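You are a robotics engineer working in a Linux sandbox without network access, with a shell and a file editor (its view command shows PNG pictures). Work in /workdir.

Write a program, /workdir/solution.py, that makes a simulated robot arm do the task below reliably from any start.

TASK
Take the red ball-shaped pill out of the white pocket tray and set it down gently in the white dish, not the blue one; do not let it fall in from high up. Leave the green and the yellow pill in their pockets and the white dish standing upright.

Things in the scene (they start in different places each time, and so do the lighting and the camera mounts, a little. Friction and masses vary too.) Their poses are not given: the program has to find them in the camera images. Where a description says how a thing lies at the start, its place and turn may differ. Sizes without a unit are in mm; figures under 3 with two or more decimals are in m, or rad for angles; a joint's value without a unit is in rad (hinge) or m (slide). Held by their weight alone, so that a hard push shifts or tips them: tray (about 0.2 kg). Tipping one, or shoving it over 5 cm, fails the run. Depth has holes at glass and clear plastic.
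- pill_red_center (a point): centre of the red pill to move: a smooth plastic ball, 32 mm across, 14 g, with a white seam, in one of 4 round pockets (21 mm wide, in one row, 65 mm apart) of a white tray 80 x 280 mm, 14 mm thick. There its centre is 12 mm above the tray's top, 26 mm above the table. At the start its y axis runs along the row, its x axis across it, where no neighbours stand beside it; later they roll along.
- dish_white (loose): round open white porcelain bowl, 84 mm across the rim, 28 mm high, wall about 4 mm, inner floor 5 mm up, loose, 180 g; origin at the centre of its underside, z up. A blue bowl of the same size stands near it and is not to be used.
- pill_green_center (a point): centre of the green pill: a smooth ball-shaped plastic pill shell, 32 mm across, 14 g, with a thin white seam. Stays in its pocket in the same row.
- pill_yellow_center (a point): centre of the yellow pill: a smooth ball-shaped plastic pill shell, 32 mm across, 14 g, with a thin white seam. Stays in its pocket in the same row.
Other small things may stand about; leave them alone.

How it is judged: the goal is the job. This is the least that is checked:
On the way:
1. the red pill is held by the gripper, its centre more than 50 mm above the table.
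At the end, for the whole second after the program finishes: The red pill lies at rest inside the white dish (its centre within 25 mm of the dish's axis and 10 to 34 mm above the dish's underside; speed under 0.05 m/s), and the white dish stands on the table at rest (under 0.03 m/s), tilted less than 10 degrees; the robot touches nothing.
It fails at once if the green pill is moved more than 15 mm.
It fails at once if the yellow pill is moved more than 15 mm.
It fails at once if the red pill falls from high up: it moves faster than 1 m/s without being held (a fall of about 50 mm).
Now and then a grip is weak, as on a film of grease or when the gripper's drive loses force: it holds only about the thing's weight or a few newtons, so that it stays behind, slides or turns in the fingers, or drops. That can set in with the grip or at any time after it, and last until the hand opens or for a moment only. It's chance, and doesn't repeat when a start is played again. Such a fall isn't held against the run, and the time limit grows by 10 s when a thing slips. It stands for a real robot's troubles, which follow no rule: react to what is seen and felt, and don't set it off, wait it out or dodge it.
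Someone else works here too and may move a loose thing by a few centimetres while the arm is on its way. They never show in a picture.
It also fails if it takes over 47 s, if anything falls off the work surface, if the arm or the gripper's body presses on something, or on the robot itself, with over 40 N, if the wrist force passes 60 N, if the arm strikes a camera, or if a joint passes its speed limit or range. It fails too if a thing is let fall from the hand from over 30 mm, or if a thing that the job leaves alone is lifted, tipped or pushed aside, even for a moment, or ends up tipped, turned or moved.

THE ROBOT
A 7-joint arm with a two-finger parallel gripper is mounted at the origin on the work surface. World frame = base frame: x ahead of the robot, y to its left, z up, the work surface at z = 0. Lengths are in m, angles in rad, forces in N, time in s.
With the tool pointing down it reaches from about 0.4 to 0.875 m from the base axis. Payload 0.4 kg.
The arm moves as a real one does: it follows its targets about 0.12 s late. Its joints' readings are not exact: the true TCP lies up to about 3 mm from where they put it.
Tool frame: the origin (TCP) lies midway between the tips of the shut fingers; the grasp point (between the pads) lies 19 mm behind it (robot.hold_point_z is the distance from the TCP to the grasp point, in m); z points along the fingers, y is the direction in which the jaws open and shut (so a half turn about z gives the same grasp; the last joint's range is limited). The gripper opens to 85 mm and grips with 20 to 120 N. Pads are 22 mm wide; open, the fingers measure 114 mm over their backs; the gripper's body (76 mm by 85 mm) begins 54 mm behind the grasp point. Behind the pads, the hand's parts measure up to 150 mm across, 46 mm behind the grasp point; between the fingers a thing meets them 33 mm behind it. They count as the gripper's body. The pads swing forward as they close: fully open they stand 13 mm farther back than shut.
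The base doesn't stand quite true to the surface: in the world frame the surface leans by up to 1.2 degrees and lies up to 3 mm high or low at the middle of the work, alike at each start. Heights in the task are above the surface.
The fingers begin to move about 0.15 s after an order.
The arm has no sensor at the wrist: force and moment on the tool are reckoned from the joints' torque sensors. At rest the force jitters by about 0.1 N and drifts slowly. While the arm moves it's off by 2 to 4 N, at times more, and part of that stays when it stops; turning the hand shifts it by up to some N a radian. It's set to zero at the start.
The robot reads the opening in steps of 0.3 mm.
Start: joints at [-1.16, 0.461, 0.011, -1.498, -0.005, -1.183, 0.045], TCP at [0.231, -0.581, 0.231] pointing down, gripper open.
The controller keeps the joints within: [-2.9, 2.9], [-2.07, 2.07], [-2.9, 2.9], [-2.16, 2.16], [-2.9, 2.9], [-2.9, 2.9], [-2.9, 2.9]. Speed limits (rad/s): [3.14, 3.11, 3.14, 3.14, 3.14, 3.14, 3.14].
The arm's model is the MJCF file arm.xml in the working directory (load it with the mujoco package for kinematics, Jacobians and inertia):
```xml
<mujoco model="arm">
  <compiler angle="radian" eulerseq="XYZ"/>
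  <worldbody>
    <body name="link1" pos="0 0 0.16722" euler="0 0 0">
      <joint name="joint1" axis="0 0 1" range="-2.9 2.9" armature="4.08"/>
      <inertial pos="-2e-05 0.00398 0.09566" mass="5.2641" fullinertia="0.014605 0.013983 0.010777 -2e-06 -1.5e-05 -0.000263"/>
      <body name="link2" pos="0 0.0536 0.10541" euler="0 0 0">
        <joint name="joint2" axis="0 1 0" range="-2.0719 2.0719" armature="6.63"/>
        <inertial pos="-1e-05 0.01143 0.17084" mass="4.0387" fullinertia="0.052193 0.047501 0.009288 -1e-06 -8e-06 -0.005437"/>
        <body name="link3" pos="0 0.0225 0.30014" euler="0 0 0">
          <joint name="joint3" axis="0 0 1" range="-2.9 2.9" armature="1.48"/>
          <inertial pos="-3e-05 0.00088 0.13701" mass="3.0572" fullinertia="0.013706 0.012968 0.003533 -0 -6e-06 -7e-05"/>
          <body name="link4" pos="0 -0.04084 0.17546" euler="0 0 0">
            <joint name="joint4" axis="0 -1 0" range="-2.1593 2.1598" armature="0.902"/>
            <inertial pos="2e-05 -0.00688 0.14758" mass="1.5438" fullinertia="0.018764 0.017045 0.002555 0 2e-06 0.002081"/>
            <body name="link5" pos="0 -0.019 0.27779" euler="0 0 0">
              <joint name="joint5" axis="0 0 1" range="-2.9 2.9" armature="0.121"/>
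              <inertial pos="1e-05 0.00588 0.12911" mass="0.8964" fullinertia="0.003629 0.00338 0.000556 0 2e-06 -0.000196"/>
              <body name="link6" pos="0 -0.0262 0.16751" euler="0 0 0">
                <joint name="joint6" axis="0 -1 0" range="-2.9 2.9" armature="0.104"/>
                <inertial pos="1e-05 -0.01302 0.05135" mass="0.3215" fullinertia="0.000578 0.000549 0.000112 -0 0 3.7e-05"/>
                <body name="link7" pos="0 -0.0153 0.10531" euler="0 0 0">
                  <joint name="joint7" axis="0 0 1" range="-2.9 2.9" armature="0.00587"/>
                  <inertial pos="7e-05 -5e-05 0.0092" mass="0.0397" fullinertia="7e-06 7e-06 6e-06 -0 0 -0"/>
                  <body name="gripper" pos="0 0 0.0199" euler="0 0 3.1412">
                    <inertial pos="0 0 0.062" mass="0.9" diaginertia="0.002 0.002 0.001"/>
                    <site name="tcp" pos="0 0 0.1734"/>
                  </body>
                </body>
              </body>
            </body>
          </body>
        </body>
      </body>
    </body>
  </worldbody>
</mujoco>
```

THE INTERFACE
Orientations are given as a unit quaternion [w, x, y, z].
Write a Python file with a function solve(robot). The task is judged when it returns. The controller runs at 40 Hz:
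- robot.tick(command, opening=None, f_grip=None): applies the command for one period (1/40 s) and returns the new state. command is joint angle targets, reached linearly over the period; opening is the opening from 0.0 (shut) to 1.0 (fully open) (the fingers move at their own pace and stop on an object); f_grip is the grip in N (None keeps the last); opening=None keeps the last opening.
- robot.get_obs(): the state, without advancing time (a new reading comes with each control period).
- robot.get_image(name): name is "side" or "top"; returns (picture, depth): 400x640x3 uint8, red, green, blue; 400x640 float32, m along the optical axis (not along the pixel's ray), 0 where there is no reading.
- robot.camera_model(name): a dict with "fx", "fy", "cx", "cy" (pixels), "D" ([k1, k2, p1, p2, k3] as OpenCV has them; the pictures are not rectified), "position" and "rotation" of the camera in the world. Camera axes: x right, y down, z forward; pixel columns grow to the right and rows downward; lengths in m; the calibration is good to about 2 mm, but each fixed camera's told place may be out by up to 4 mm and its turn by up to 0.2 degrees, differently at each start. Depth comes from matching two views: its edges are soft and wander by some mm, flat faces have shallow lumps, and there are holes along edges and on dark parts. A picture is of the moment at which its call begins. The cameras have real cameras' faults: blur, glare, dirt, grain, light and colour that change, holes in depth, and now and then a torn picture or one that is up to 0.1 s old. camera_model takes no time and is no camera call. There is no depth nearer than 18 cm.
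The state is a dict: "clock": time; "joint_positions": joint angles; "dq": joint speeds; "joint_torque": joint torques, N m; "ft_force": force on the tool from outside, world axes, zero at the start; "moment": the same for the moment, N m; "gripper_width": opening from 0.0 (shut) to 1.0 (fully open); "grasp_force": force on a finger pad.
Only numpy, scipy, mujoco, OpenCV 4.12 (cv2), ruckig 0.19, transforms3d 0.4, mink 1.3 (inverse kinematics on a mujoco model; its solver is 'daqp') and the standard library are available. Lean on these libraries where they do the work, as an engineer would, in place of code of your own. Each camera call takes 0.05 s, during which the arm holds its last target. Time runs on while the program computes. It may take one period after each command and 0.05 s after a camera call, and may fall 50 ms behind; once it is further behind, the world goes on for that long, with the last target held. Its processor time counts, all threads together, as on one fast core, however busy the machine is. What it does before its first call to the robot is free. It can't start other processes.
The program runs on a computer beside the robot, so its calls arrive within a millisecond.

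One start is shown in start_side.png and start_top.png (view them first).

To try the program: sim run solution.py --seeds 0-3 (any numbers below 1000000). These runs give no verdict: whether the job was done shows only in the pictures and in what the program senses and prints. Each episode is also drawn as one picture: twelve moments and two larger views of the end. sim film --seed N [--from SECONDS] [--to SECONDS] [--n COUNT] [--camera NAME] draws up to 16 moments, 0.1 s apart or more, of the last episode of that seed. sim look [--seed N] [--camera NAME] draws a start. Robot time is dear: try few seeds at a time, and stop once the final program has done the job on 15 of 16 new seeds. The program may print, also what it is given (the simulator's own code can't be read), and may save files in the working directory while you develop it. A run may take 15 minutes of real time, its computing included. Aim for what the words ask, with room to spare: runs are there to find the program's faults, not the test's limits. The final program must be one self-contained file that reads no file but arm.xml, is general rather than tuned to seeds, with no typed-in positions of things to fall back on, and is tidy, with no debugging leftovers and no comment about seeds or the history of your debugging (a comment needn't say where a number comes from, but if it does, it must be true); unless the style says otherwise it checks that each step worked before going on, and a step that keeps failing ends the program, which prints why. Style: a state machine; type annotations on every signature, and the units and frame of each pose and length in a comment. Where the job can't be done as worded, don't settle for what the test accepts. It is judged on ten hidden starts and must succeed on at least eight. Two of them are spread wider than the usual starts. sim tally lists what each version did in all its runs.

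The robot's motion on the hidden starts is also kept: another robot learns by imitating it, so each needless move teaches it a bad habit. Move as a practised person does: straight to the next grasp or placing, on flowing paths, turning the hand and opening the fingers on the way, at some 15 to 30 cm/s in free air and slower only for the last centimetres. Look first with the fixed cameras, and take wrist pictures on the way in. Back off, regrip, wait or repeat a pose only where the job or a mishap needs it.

View /workdir/start_side.png

View /workdir/start_top.png

```bash
cd /workdir; ls -la; cat arm.xml | head -5; sim --help; sim run --help; sim look --help; sim film --help; nproc; python -V
```

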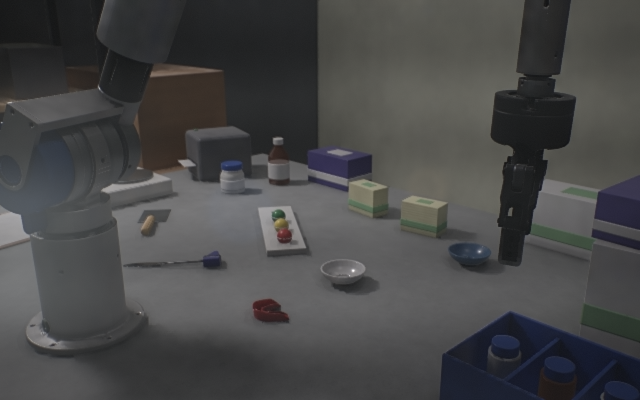

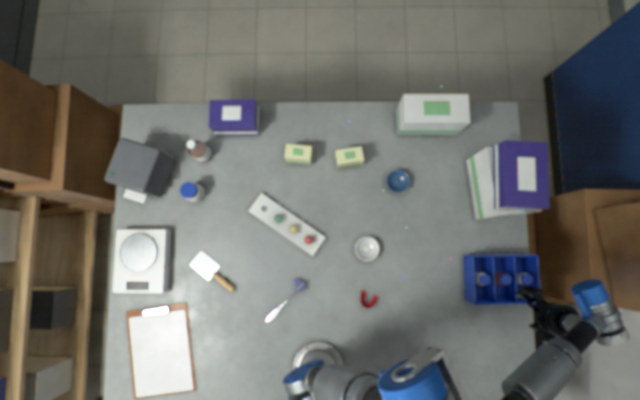

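```text
total 520
drwxr-xr-x  3 agent agent   4096 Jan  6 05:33 .
drwxr-xr-x 23 root  root    4096 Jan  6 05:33 ..
-rw-r--r--  1 agent agent   2398 Jan  1  1970 arm.xml
drwxr-xr-x  2 agent agent   4096 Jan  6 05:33 pics
-rw-r--r--  1 agent agent 238159 Jan  1  1970 start_side.png
-rw-r--r--  1 agent agent 270415 Jan  1  1970 start_top.png
<mujoco model="arm">
  <compiler angle="radian" eulerseq="XYZ"/>
  <worldbody>
    <body name="link1" pos="0 0 0.16722" euler="0 0 0">
      <joint name="joint1" axis="0 0 1" range="-2.9 2.9" armature="4.08"/>
usage: sim [-h] {run,look,film,tally} ...

positional arguments:
  {run,look,film,tally}

options:
  -h, --help            show this help message and exit
usage: sim run [-h] [--seeds SEEDS] [--film] program

positional arguments:
  program

options:
  -h, --help     show this help message and exit
  --seeds SEEDS
  --film
usage: sim look [-h] [--seed SEED] [--camera CAMERA]

options:
  -h, --help       show this help message and exit
  --seed SEED
  --camera CAMERA
usage: sim film [-h] [--seed SEED] [--from START] [--to STOP] [--n N]
                [--camera CAMERA]

options:
  -h, --help       show this help message and exit
  --seed SEED
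  --from START
  --to STOP
  --n N
  --camera CAMERA
4
Python 3.13.15
```

```bash
cd /workdir; mkdir -p data; cat > grab.py <<'E'
import numpy as np, pickle, time, os
def solve(robot):
    o=robot.get_obs(); print(o, robot.hold_point_z, [a for a in dir(robot) if not a.startswith('_')])
    d={'obs':o}
    for n in ('side','top'):
        d[n]=[robot.get_image(n) for _ in range(4)]
        d[n+'_m']=robot.camera_model(n); print(d[n+'_m'])
    print(robot.get_obs()['clock'])
    pickle.dump(d,open('data/g_%d_%d.pkl'%(time.time()*1000,os.getpid()),'wb'))
E
time sim run grab.py --seeds 0-5; ls data pics
```

```text
seed 0: ran (1.7 s)
  peaks (forces smoothed over 0.04 s; joint_speed as a share of its limit): {'wrist_N': 0.02, 'joint_speed': 0.0}
  printed:
    {'clock': 0.0, 'joint_positions': array([-1.15983099,  0.46116153,  0.01159766, -1.49912762, -0.00541812,
           -1.18285135,  0.045034  ]), 'dq': array([-0.00293842, -0.0011686 , -0.00243292, -0.00026108,  0.00170455,
            0.00538602,  0.00021342]), 'joint_torque': array([ 3.63769445e-01, -3.34204888e+01, -7.88293244e-01,  1.04674936e+01,
           -3.98158560e-01,  1.16807903e-02,  2.35832249e-02]), 'ft_force': array([0., 0., 0.]), 'moment': array([-0.00379264, -0.00245322, -0.00570473]), 'grasp_force': 0.0, 'gripper_width': 0.9995901639344263} 0.0187 ['IKError', 'camera_model', 'get_image', 'get_obs', 'hold_point_z', 'tick']
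    {'fx': 600.9, 'fy': 600.9, 'cx': 331.6, 'cy': 211.7, 'D': array([0.0297, 0.    , 0.    , 0.    , 0.    ]), 'position': array([-0.32813278, -0.86544245,  0.467927  ]), 'rotation': array([-0.53200683,  0.74673077, -0.32647404,  0.22973156])}
    {'fx': 333.42857142857144, 'fy': 333.42857142857144, 'cx': 322.35714285714283, 'cy': 208.07142857142858, 'D': array([-0.0317,  0.    ,  0.    ,  0.    ,  0.    ]), 'position': array([ 0.41770736, -0.04383846,  1.18464136]), 'rotation': array([ 0.04021586, -0.70387235,  0.70805466, -0.04006245])}
    0.4
seed 1: ran (1.7 s)
  peaks (forces smoothed over 0.04 s; joint_speed as a share of its limit): {'wrist_N': 0.02, 'joint_speed': 0.0}
  printed:
    {'clock': 0.0, 'joint_positions': array([-1.15980917,  0.46118152,  0.01156724, -1.49914934, -0.00541196,
           -1.18279365,  0.04499089]), 'dq': array([-2.50338820e-03, -6.37728768e-05,  3.24293804e-03,  2.31255427e-03,
            2.07798645e-03,  3.12785031e-03,  1.06572976e-03]), 'joint_torque': array([ 3.67207537e-01, -3.33949062e+01, -7.75994723e-01,  1.04979469e+01,
           -3.75369844e-01,  2.15063269e-02,  2.31826691e-02]), 'ft_force': array([0., 0., 0.]), 'moment': array([ 0.00562949, -0.01288001,  0.00381068]), 'grasp_force': 0.0, 'gripper_width': 0.9995901639344263} 0.0187 ['IKError', 'camera_model', 'get_image', 'get_obs', 'hold_point_z', 'tick']
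    {'fx': 600.9, 'fy': 600.9, 'cx': 331.6, 'cy': 211.7, 'D': array([0.0297, 0.    , 0.    , 0.    , 0.    ]), 'position': array([-0.32835014, -0.85094431,  0.48215129]), 'rotation': array([-0.53187729,  0.74391547, -0.3412322 ,  0.21738654])}
    {'fx': 333.42857142857144, 'fy': 333.42857142857144, 'cx': 322.35714285714283, 'cy': 208.07142857142858, 'D': array([-0.0317,  0.    ,  0.    ,  0.    ,  0.    ]), 'position': array([ 0.40311123, -0.03408297,  1.20759887]), 'rotation': array([ 0.04445934, -0.69853843,  0.71294984, -0.04207078])}
    0.4
seed 2: ran (1.7 s)
  peaks (forces smoothed over 0.04 s; joint_speed as a share of its limit): {'wrist_N': 0.02, 'joint_speed': 0.0}
  printed:
    {'clock': 0.0, 'joint_positions': array([-1.15977981,  0.46118227,  0.01158127, -1.49912966, -0.00543569,
           -1.18277615,  0.04500543]), 'dq': array([ 0.00189105,  0.0011232 ,  0.00181373, -0.00242993,  0.00171074,
            0.00160989,  0.00014612]), 'joint_torque': array([ 3.63307924e-01, -3.34183881e+01, -8.14230042e-01,  1.04672146e+01,
           -3.91149915e-01,  1.34170495e-02, -4.08847462e-03]), 'ft_force': array([0., 0., 0.]), 'moment': array([ 0.00141777,  0.00739658, -0.00402846]), 'grasp_force': 0.0, 'gripper_width': 0.9995901639344263} 0.0187 ['IKError', 'camera_model', 'get_image', 'get_obs', 'hold_point_z', 'tick']
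    {'fx': 600.9, 'fy': 600.9, 'cx': 331.6, 'cy': 211.7, 'D': array([0.0297, 0.    , 0.    , 0.    , 0.    ]), 'position': array([-0.33221963, -0.84830356,  0.50363944]), 'rotation': array([-0.52031184,  0.75034374, -0.33647231,  0.2303177 ])}
    {'fx': 333.42857142857144, 'fy': 333.42857142857144, 'cx': 322.35714285714283, 'cy': 208.07142857142858, 'D': array([-0.0317,  0.    ,  0.    ,  0.    ,  0.    ]), 'position': array([ 0.41284487, -0.01617939,  1.21053683]), 'rotation': array([-0.03304689,  0.71173413, -0.69991736,  0.04957947])}
    0.4
seed 3: ran (1.7 s)
  peaks (forces smoothed over 0.04 s; joint_speed as a share of its limit): {'wrist_N': 0.02, 'joint_speed': 0.0}
  printed:
    {'clock': 0.0, 'joint_positions': array([-1.15980097,  0.46117834,  0.01155948, -1.49913214, -0.0053826 ,
           -1.18280514,  0.0450123 ]), 'dq': array([ 0.00033816,  0.00171035, -0.0005562 , -0.00173726,  0.00026943,
           -0.00094044, -0.00024184]), 'joint_torque': array([ 3.89281000e-01, -3.34074635e+01, -8.00873614e-01,  1.04438511e+01,
           -3.91815018e-01,  2.82658717e-02,  2.85218812e-02]), 'ft_force': array([0., 0., 0.]), 'moment': array([-0.00374667, -0.00520855, -0.00796477]), 'grasp_force': 0.0, 'gripper_width': 0.9995901639344263} 0.0187 ['IKError', 'camera_model', 'get_image', 'get_obs', 'hold_point_z', 'tick']
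    {'fx': 600.9, 'fy': 600.9, 'cx': 331.6, 'cy': 211.7, 'D': array([0.0297, 0.    , 0.    , 0.    , 0.    ]), 'position': array([-0.34854213, -0.84350528,  0.46812946]), 'rotation': array([-0.53196481,  0.74252686, -0.3317507 ,  0.23581513])}
    {'fx': 333.42857142857144, 'fy': 333.42857142857144, 'cx': 322.35714285714283, 'cy': 208.07142857142858, 'D': array([-0.0317,  0.    ,  0.    ,  0.    ,  0.    ]), 'position': array([ 0.42612993, -0.03310537,  1.211569  ]), 'rotation': array([-0.03558291,  0.71431803, -0.69841674,  0.02641328])}
    0.4
seed 4: ran (1.7 s)
  peaks (forces smoothed over 0.04 s; joint_speed as a share of its limit): {'wrist_N': 0.02, 'joint_speed': 0.0}
  printed:
    {'clock': 0.0, 'joint_positions': array([-1.15980403,  0.46118244,  0.01157511, -1.49911464, -0.00540741,
           -1.18280663,  0.04496497]), 'dq': array([-0.0008236 , -0.00125761, -0.00133489,  0.00044054,  0.00141041,
            0.00027375, -0.00024955]), 'joint_torque': array([ 3.72488708e-01, -3.34390923e+01, -8.10222350e-01,  1.04719061e+01,
           -4.03452891e-01,  4.70961105e-02, -1.02858726e-02]), 'ft_force': array([0., 0., 0.]), 'moment': array([ 0.0147939 , -0.0106256 ,  0.01588696]), 'grasp_force': 0.0, 'gripper_width': 0.9995901639344263} 0.0187 ['IKError', 'camera_model', 'get_image', 'get_obs', 'hold_point_z', 'tick']
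    {'fx': 600.9, 'fy': 600.9, 'cx': 331.6, 'cy': 211.7, 'D': array([0.0297, 0.    , 0.    , 0.    , 0.    ]), 'position': array([-0.3123509 , -0.87743777,  0.49626265]), 'rotation': array([-0.52919632,  0.75513302, -0.32112775,  0.21587577])}
    {'fx': 333.42857142857144, 'fy': 333.42857142857144, 'cx': 322.35714285714283, 'cy': 208.07142857142858, 'D': array([-0.0317,  0.    ,  0.    ,  0.    ,  0.    ]), 'position': array([ 0.40383827, -0.04690705,  1.21181383]), 'rotation': array([-0.05038283,  0.70988874, -0.70148275,  0.03796724])}
    0.4
seed 5: ran (1.7 s)
  peaks (forces smoothed over 0.04 s; joint_speed as a share of its limit): {'wrist_N': 0.02, 'joint_speed': 0.0}
  printed:
    {'clock': 0.0, 'joint_positions': array([-1.15979933,  0.46115931,  0.01156944, -1.4991654 , -0.00540327,
           -1.18283404,  0.04495836]), 'dq': array([-0.00142264, -0.00257362,  0.00093555, -0.00030746,  0.00158075,
           -0.00288244, -0.00197439]), 'joint_torque': array([ 3.83159175e-01, -3.34453059e+01, -7.86775430e-01,  1.04320756e+01,
           -4.08069343e-01,  7.06363559e-03,  3.40231247e-02]), 'ft_force': array([0., 0., 0.]), 'moment': array([-0.00125025,  0.00334654,  0.00536453]), 'grasp_force': 0.0, 'gripper_width': 0.9995901639344263} 0.0187 ['IKError', 'camera_model', 'get_image', 'get_obs', 'hold_point_z', 'tick']
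    {'fx': 600.9, 'fy': 600.9, 'cx': 331.6, 'cy': 211.7, 'D': array([0.0297, 0.    , 0.    , 0.    , 0.    ]), 'position': array([-0.34413892, -0.85407146,  0.48678105]), 'rotation': array([-0.53788938,  0.73784723, -0.3420381 ,  0.2219604 ])}
    {'fx': 333.42857142857144, 'fy': 333.42857142857144, 'cx': 322.35714285714283, 'cy': 208.07142857142858, 'D': array([-0.0317,  0.    ,  0.    ,  0.    ,  0.    ]), 'position': array([ 0.4118592 , -0.02156339,  1.19881216]), 'rotation': array([ 0.0330088 , -0.70118916,  0.71086168, -0.04381601])}
    0.4
6 run
data:
g_1799213661571_924.pkl
g_1799213661621_922.pkl
g_1799213661686_921.pkl
g_1799213661738_920.pkl
g_1799213670326_2425.pkl
g_1799213670384_2428.pkl

pics:

real	0m19.228s
user	0m0.030s
sys	0m0.004s
```

```bash
cd /workdir; cat > view.py <<'E'
import pickle,glob,cv2,numpy as np
fs=sorted(glob.glob('data/g_*.pkl'))
rows=[]
for f in fs:
    d=pickle.load(open(f,'rb'))
    rows.append(np.hstack([d['side'][0][0],d['top'][0][0]])[:,:,::-1])
cv2.imwrite('a.png',np.vstack(rows[:3]));cv2.imwrite('b.png',np.vstack(rows[3:]))
E
python view.py; sim tally
```

View /workdir/a.png

View /workdir/b.png

```text
version 1, grab.py: 6 runs, on seeds 0-5; peak wrist force 0 N, highest fall 0 mm, largest shift of a thing to be left alone 0 mm
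The program as it stands hasn't run.
```

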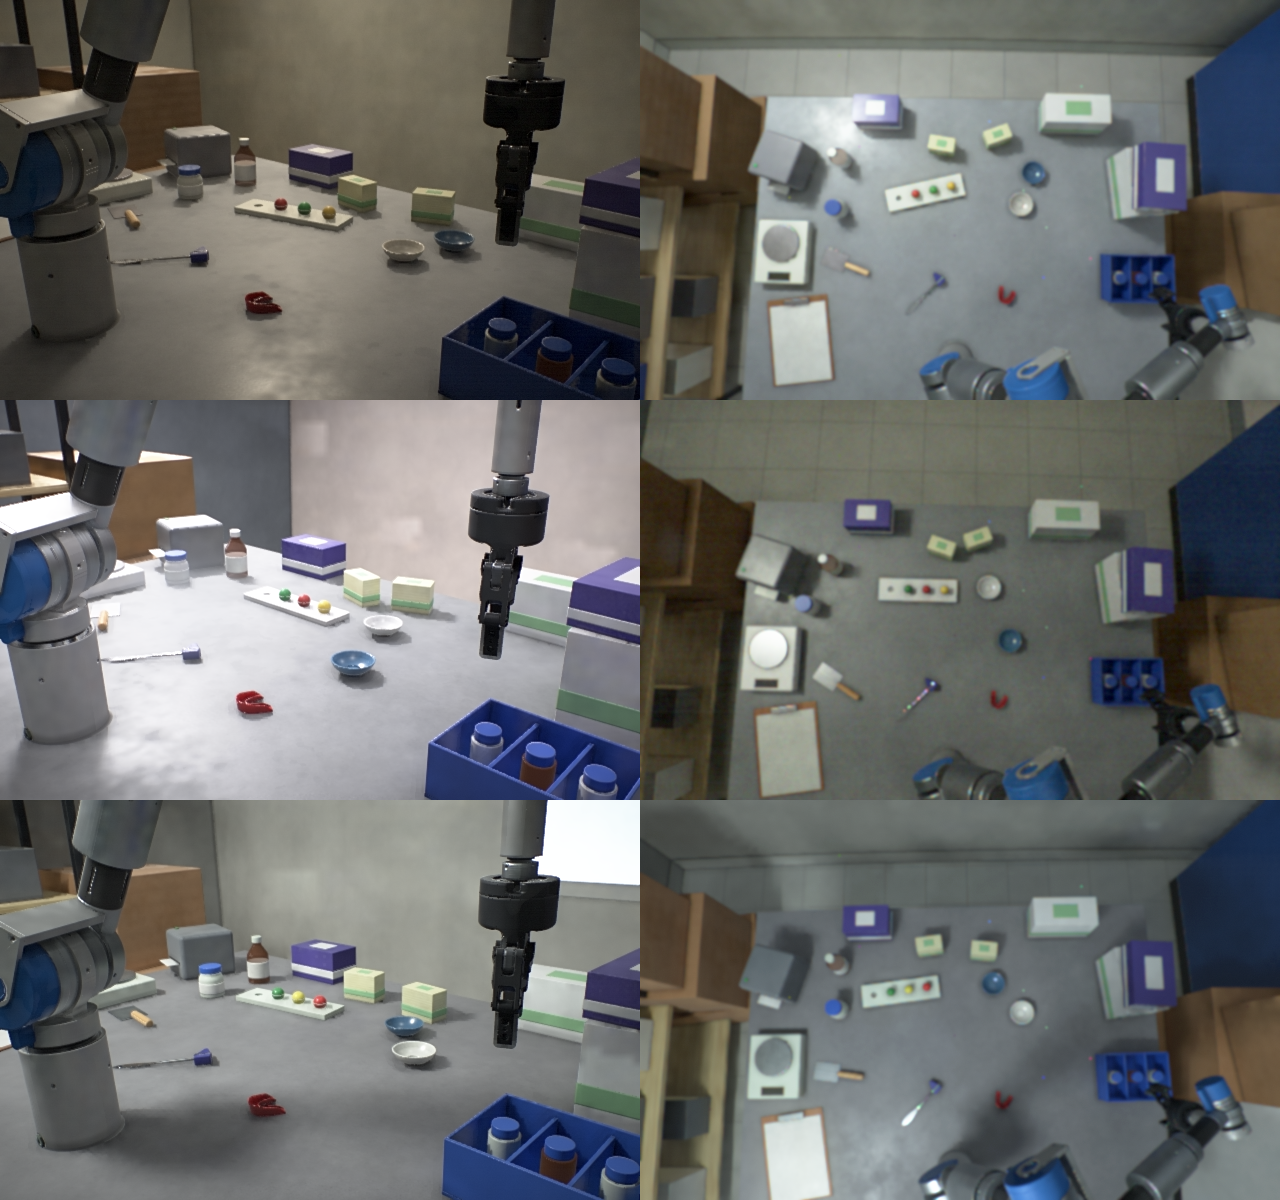

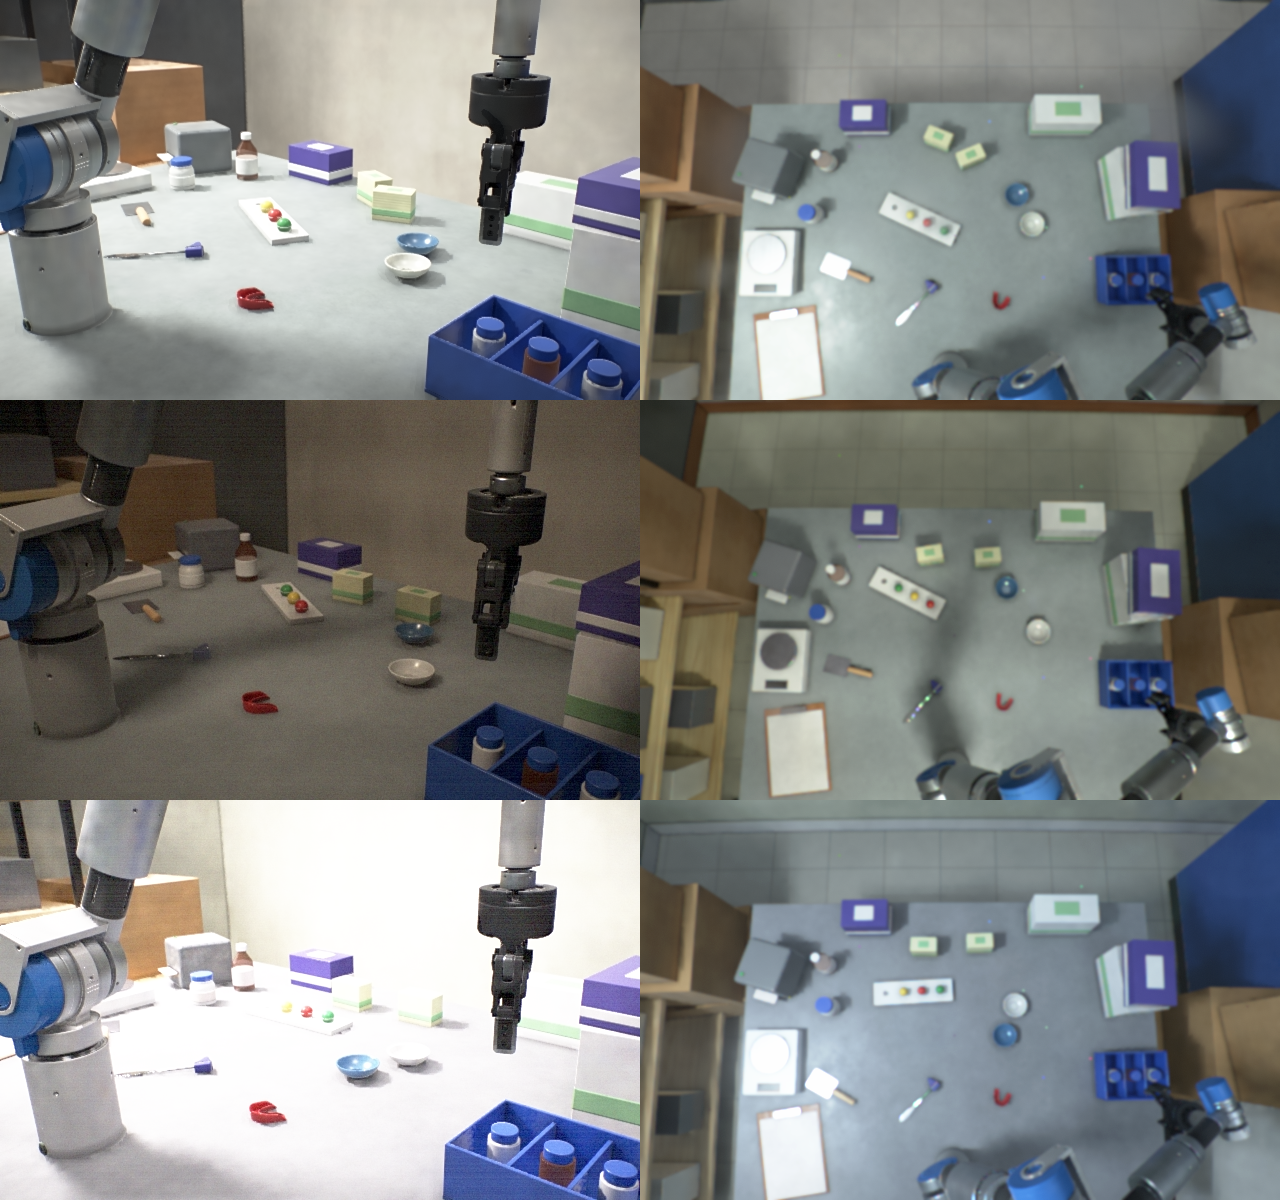

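```bash
cd /workdir; cat > common.py <<'E'
import pickle,glob,cv2,numpy as np
from scipy.spatial.transform import Rotation as Rot
def KR(m):
    K=np.array([[m['fx'],0,m['cx']],[0,m['fy'],m['cy']],[0,0,1]]);q=m['rotation']
    return K,Rot.from_quat([*q[1:],q[0]]).as_matrix()
def cloud(m,dep):
    K,R=KR(m)
    u,v=np.meshgrid(np.arange(640.),np.arange(400.))
    p=cv2.undistortPoints(np.dstack([u,v]).reshape(-1,1,2),K,m['D']).reshape(400,640,2)
    r=np.dstack([p,np.ones((400,640))])@R.T
    return m['position']+r*dep[...,None]
def proj(m,P):
    K,R=KR(m)
    return cv2.projectPoints((np.asarray(P,float).reshape(-1,3)-m['position'])@R,np.zeros(3),np.zeros(3),K,m['D'])[0].reshape(-1,2)
E
cat > view.py <<'E'
from common import *
fs=sorted(glob.glob('data/g_*.pkl'))
rows=[]
for f in fs:
    d=pickle.load(open(f,'rb'));r=[]
    for n,(x0,y0,w,h,s) in (('side',(220,160,270,150,2)),('top',(220,120,225,125,2.4))):
        im,dep=d[n][0]; P=cloud(d[n+'_m'],dep)
        ok=(dep>0)&(P[...,0]>.3)&(P[...,0]<.75)&(abs(P[...,1])<.35)&(abs(P[...,2])<.02)
        X=P[ok]
        for i in range(4):
            A=np.c_[X[:,:2]-[.55,0],np.ones(len(X))];c=np.linalg.lstsq(A,X[:,2],rcond=None)[0];e=X[:,2]-A@c;X=X[abs(e)<2*e.std()]
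        print(n,c.round(4),e.std().round(4), np.std((d[n][1][1]-dep)[ok&(d[n][1][1]>0)]))
        H=P[...,2]-(P[...,0]-.55)*c[0]-P[...,1]*c[1]-c[2]
        v=cv2.applyColorMap(np.clip((H+.01)/.06*255,0,255).astype('u1'),cv2.COLORMAP_TURBO);v[dep==0]=0
        r+=[cv2.resize(a[y0:y0+h,x0:x0+w],(540,300),interpolation=cv2.INTER_NEAREST) for a in (im[:,:,::-1],v)]
    rows.append(np.hstack(r))
cv2.imwrite('a.png',np.vstack(rows))
E
python view.py
```

View /workdir/a.png

```text
side [-0.0186  0.0002 -0.001 ] 0.0018 0.0056054955
top [-0.0179 -0.0003  0.0066] 0.0034 0.0055817626
side [-0.0124  0.004   0.0068] 0.0016 0.005077908
top [-0.0159  0.0023  0.0026] 0.0035 0.0056313626
side [-0.0198  0.0043 -0.0021] 0.0017 0.005512857
top [-0.0196  0.0053  0.0008] 0.0034 0.0056062182
side [-0.0212  0.0033 -0.0014] 0.0017 0.005306153
top [-0.0187  0.0035  0.0055] 0.0033 0.005490387
side [-0.0195  0.0049  0.0007] 0.0016 0.0053077783
top [-0.0182  0.0021  0.0041] 0.0035 0.0057115173
side [-0.0155  0.0042  0.006 ] 0.0015 0.0054025752
top [-0.018   0.0035  0.0001] 0.0035 0.005601029
```

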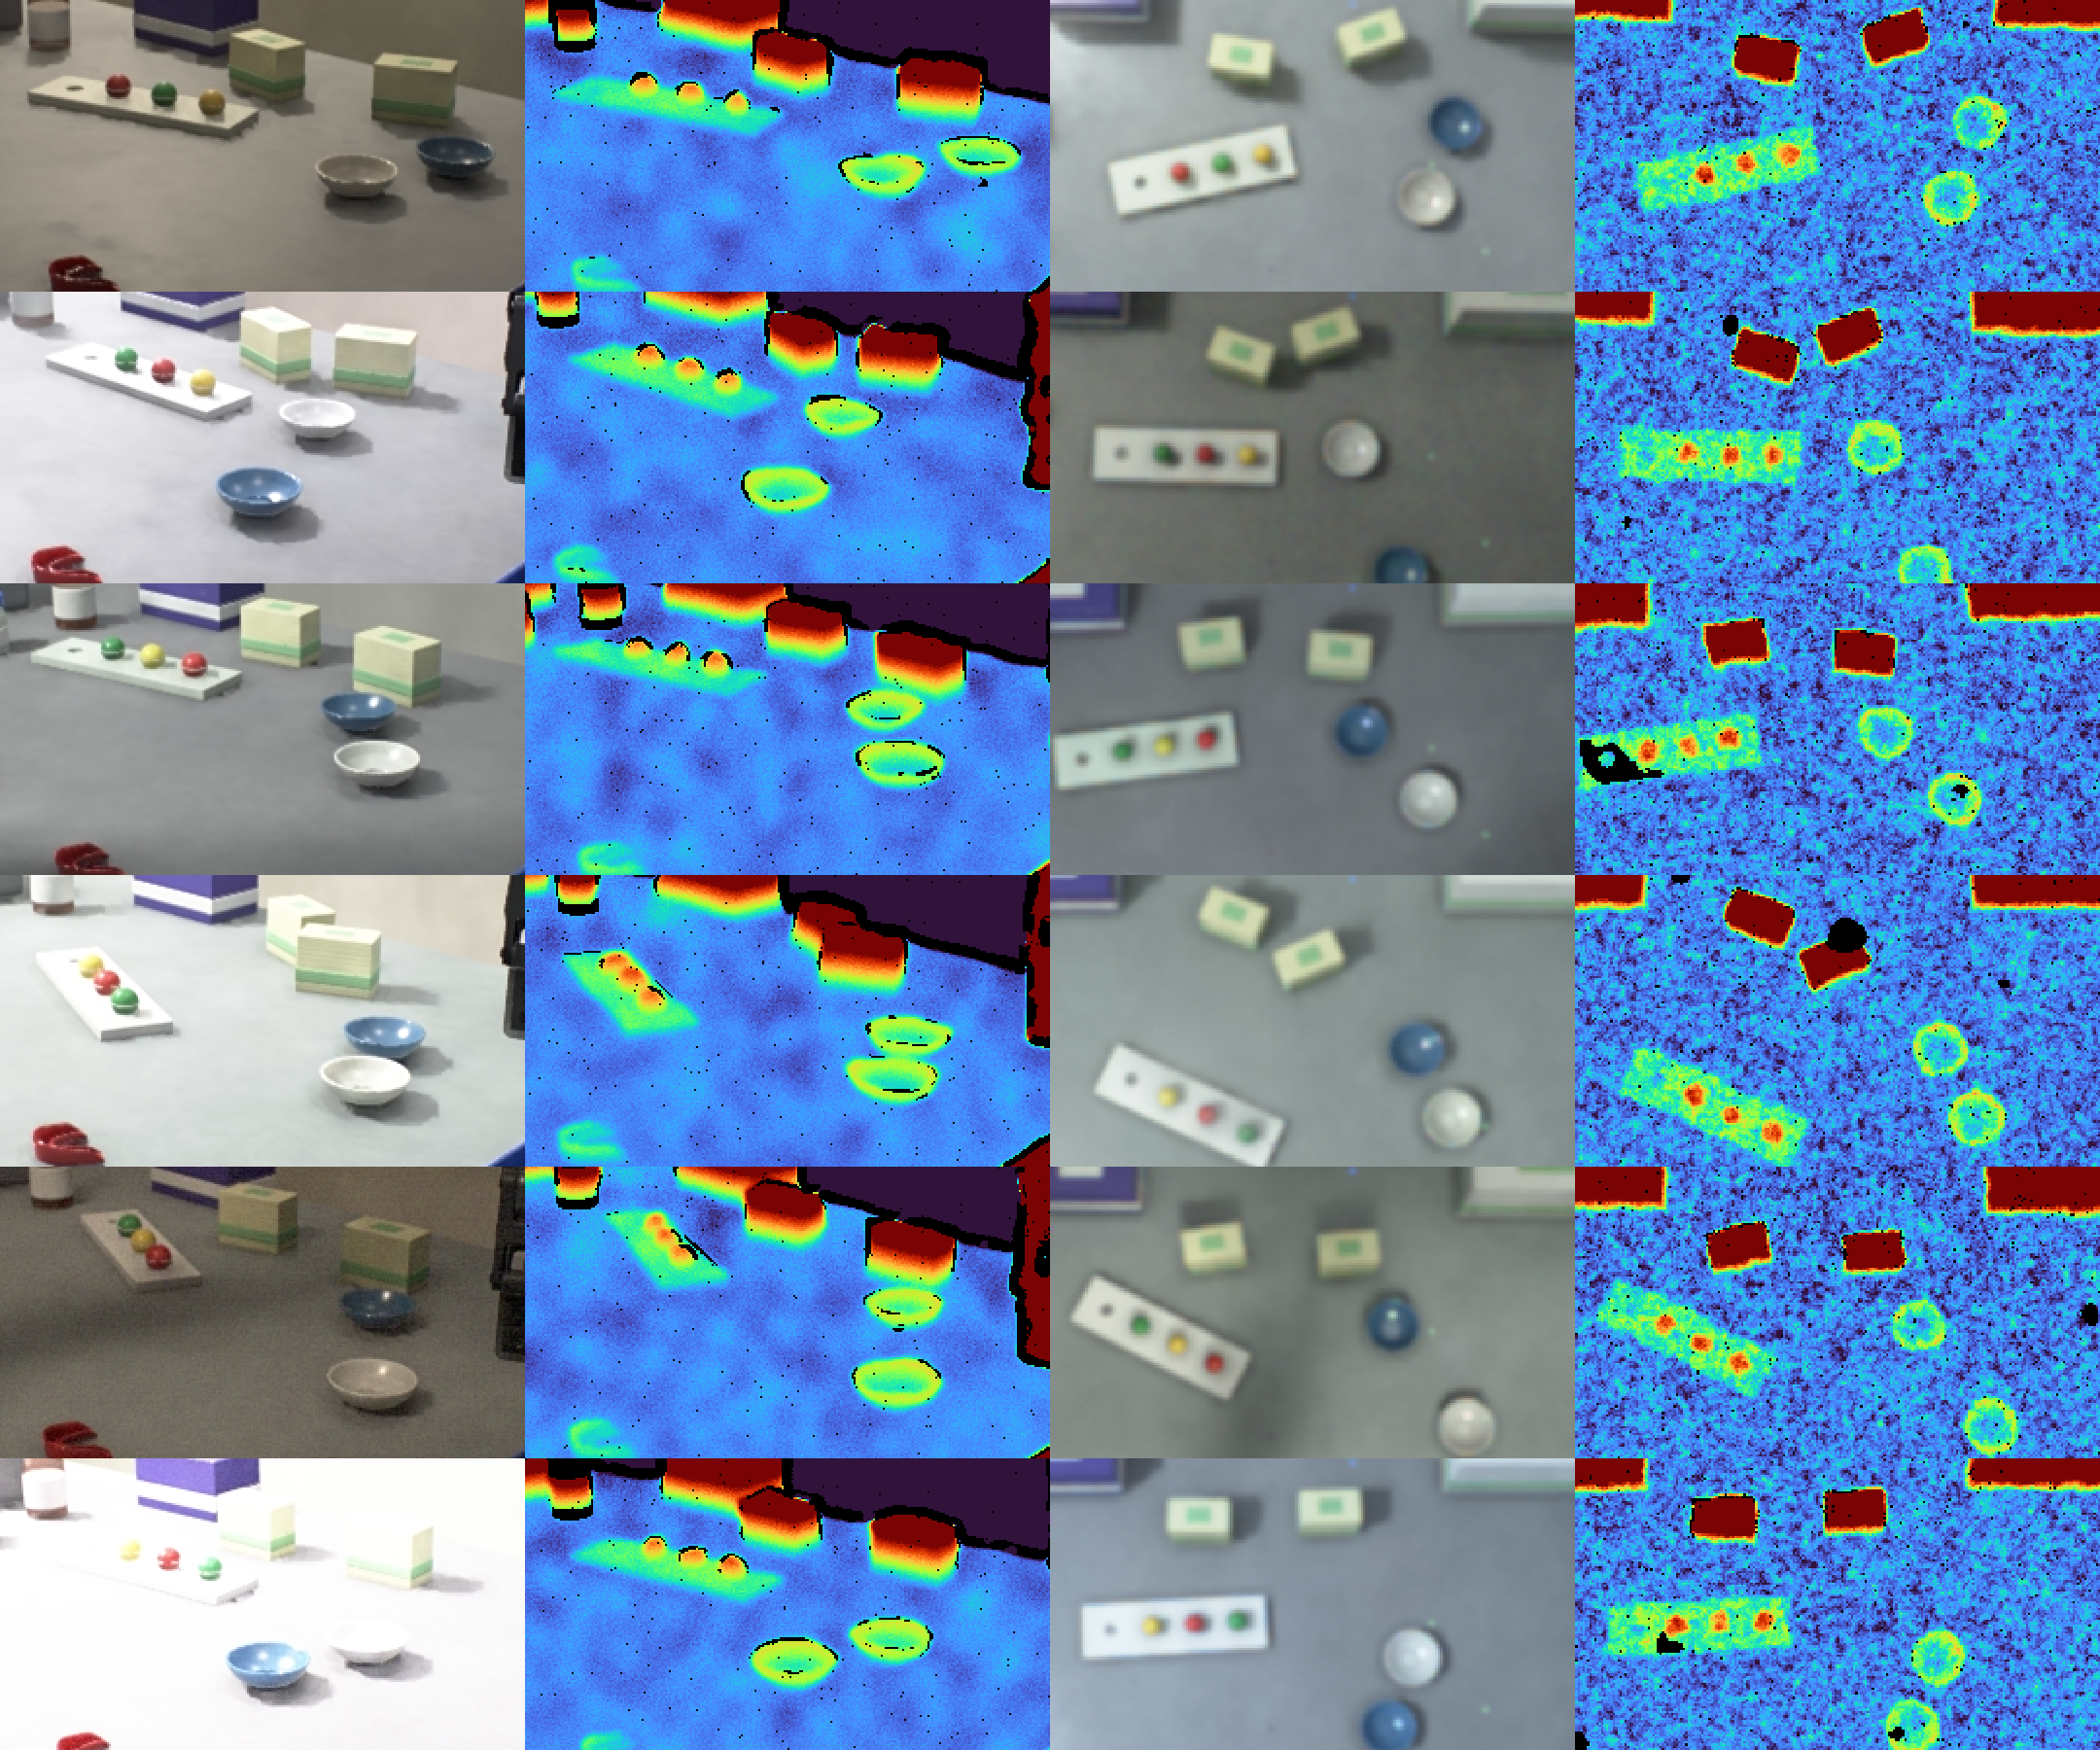

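```bash
cd /workdir; cat > view.py <<'E'
from common import *
fs=sorted(glob.glob('data/g_*.pkl'))
rows=[]
for f in fs[:6]:
    d=pickle.load(open(f,'rb'));r=[]
    for n in ('side','top'):
        D=np.array([x[1] for x in d[n]]);D[D==0]=np.nan
        dep=np.nan_to_num(np.nanmean(D,0));P=cloud(d[n+'_m'],dep)
        ok=(dep>0)&(np.hypot(P[...,0],P[...,1])<.9)&(P[...,0]>.1)&(abs(P[...,2])<.03)
        X=P[ok]
        for i in range(6):
            A=np.c_[X[:,:2]-[.55,0],np.ones(len(X))];c=np.linalg.lstsq(A,X[:,2],rcond=None)[0];e=X[:,2]-A@c;X=X[abs(e)<2.5*e.std()]
        print(n,c.round(4),e.std().round(4))
        H=P[...,2]-(P[...,0]-.55)*c[0]-P[...,1]*c[1]-c[2]
        v=cv2.applyColorMap(np.clip((H+.008)/.016*255,0,255).astype('u1'),cv2.COLORMAP_TURBO);v[dep==0]=0
        r.append(v)
    rows.append(np.hstack(r))
cv2.imwrite('a.png',np.vstack(rows[:3]))
d=pickle.load(open(fs[1],'rb'))
im,dep=d['side'][0]
v=cv2.applyColorMap(np.clip((dep-.55)/.25*255,0,255).astype('u1'),cv2.COLORMAP_TURBO);v[dep==0]=0
cv2.imwrite('b.png',cv2.resize(np.hstack([im[60:280,430:580,::-1],v[60:280,430:580]]),None,fx=4,fy=4,interpolation=cv2.INTER_NEAREST))
E
python view.py 2>/dev/null
```

View /workdir/a.png

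View /workdir/b.png

```text
side [-0.0191 -0.0002 -0.0013] 0.0013
top [-0.0197  0.0007  0.0064] 0.0022
side [-0.0144  0.0036  0.0065] 0.0013
top [-0.0175  0.0029  0.0024] 0.0022
side [-0.021   0.0031 -0.0024] 0.0013
top [-0.0207  0.0068  0.0006] 0.0022
side [-0.0227  0.0044 -0.0013] 0.0013
top [-0.0196  0.0042  0.0055] 0.0021
side [-0.0204  0.0054  0.001 ] 0.0013
top [-0.0204  0.0023  0.0038] 0.0022
side [-0.0178  0.0051  0.0061] 0.0012
top [-0.0195  0.0035  0.    ] 0.0021
```

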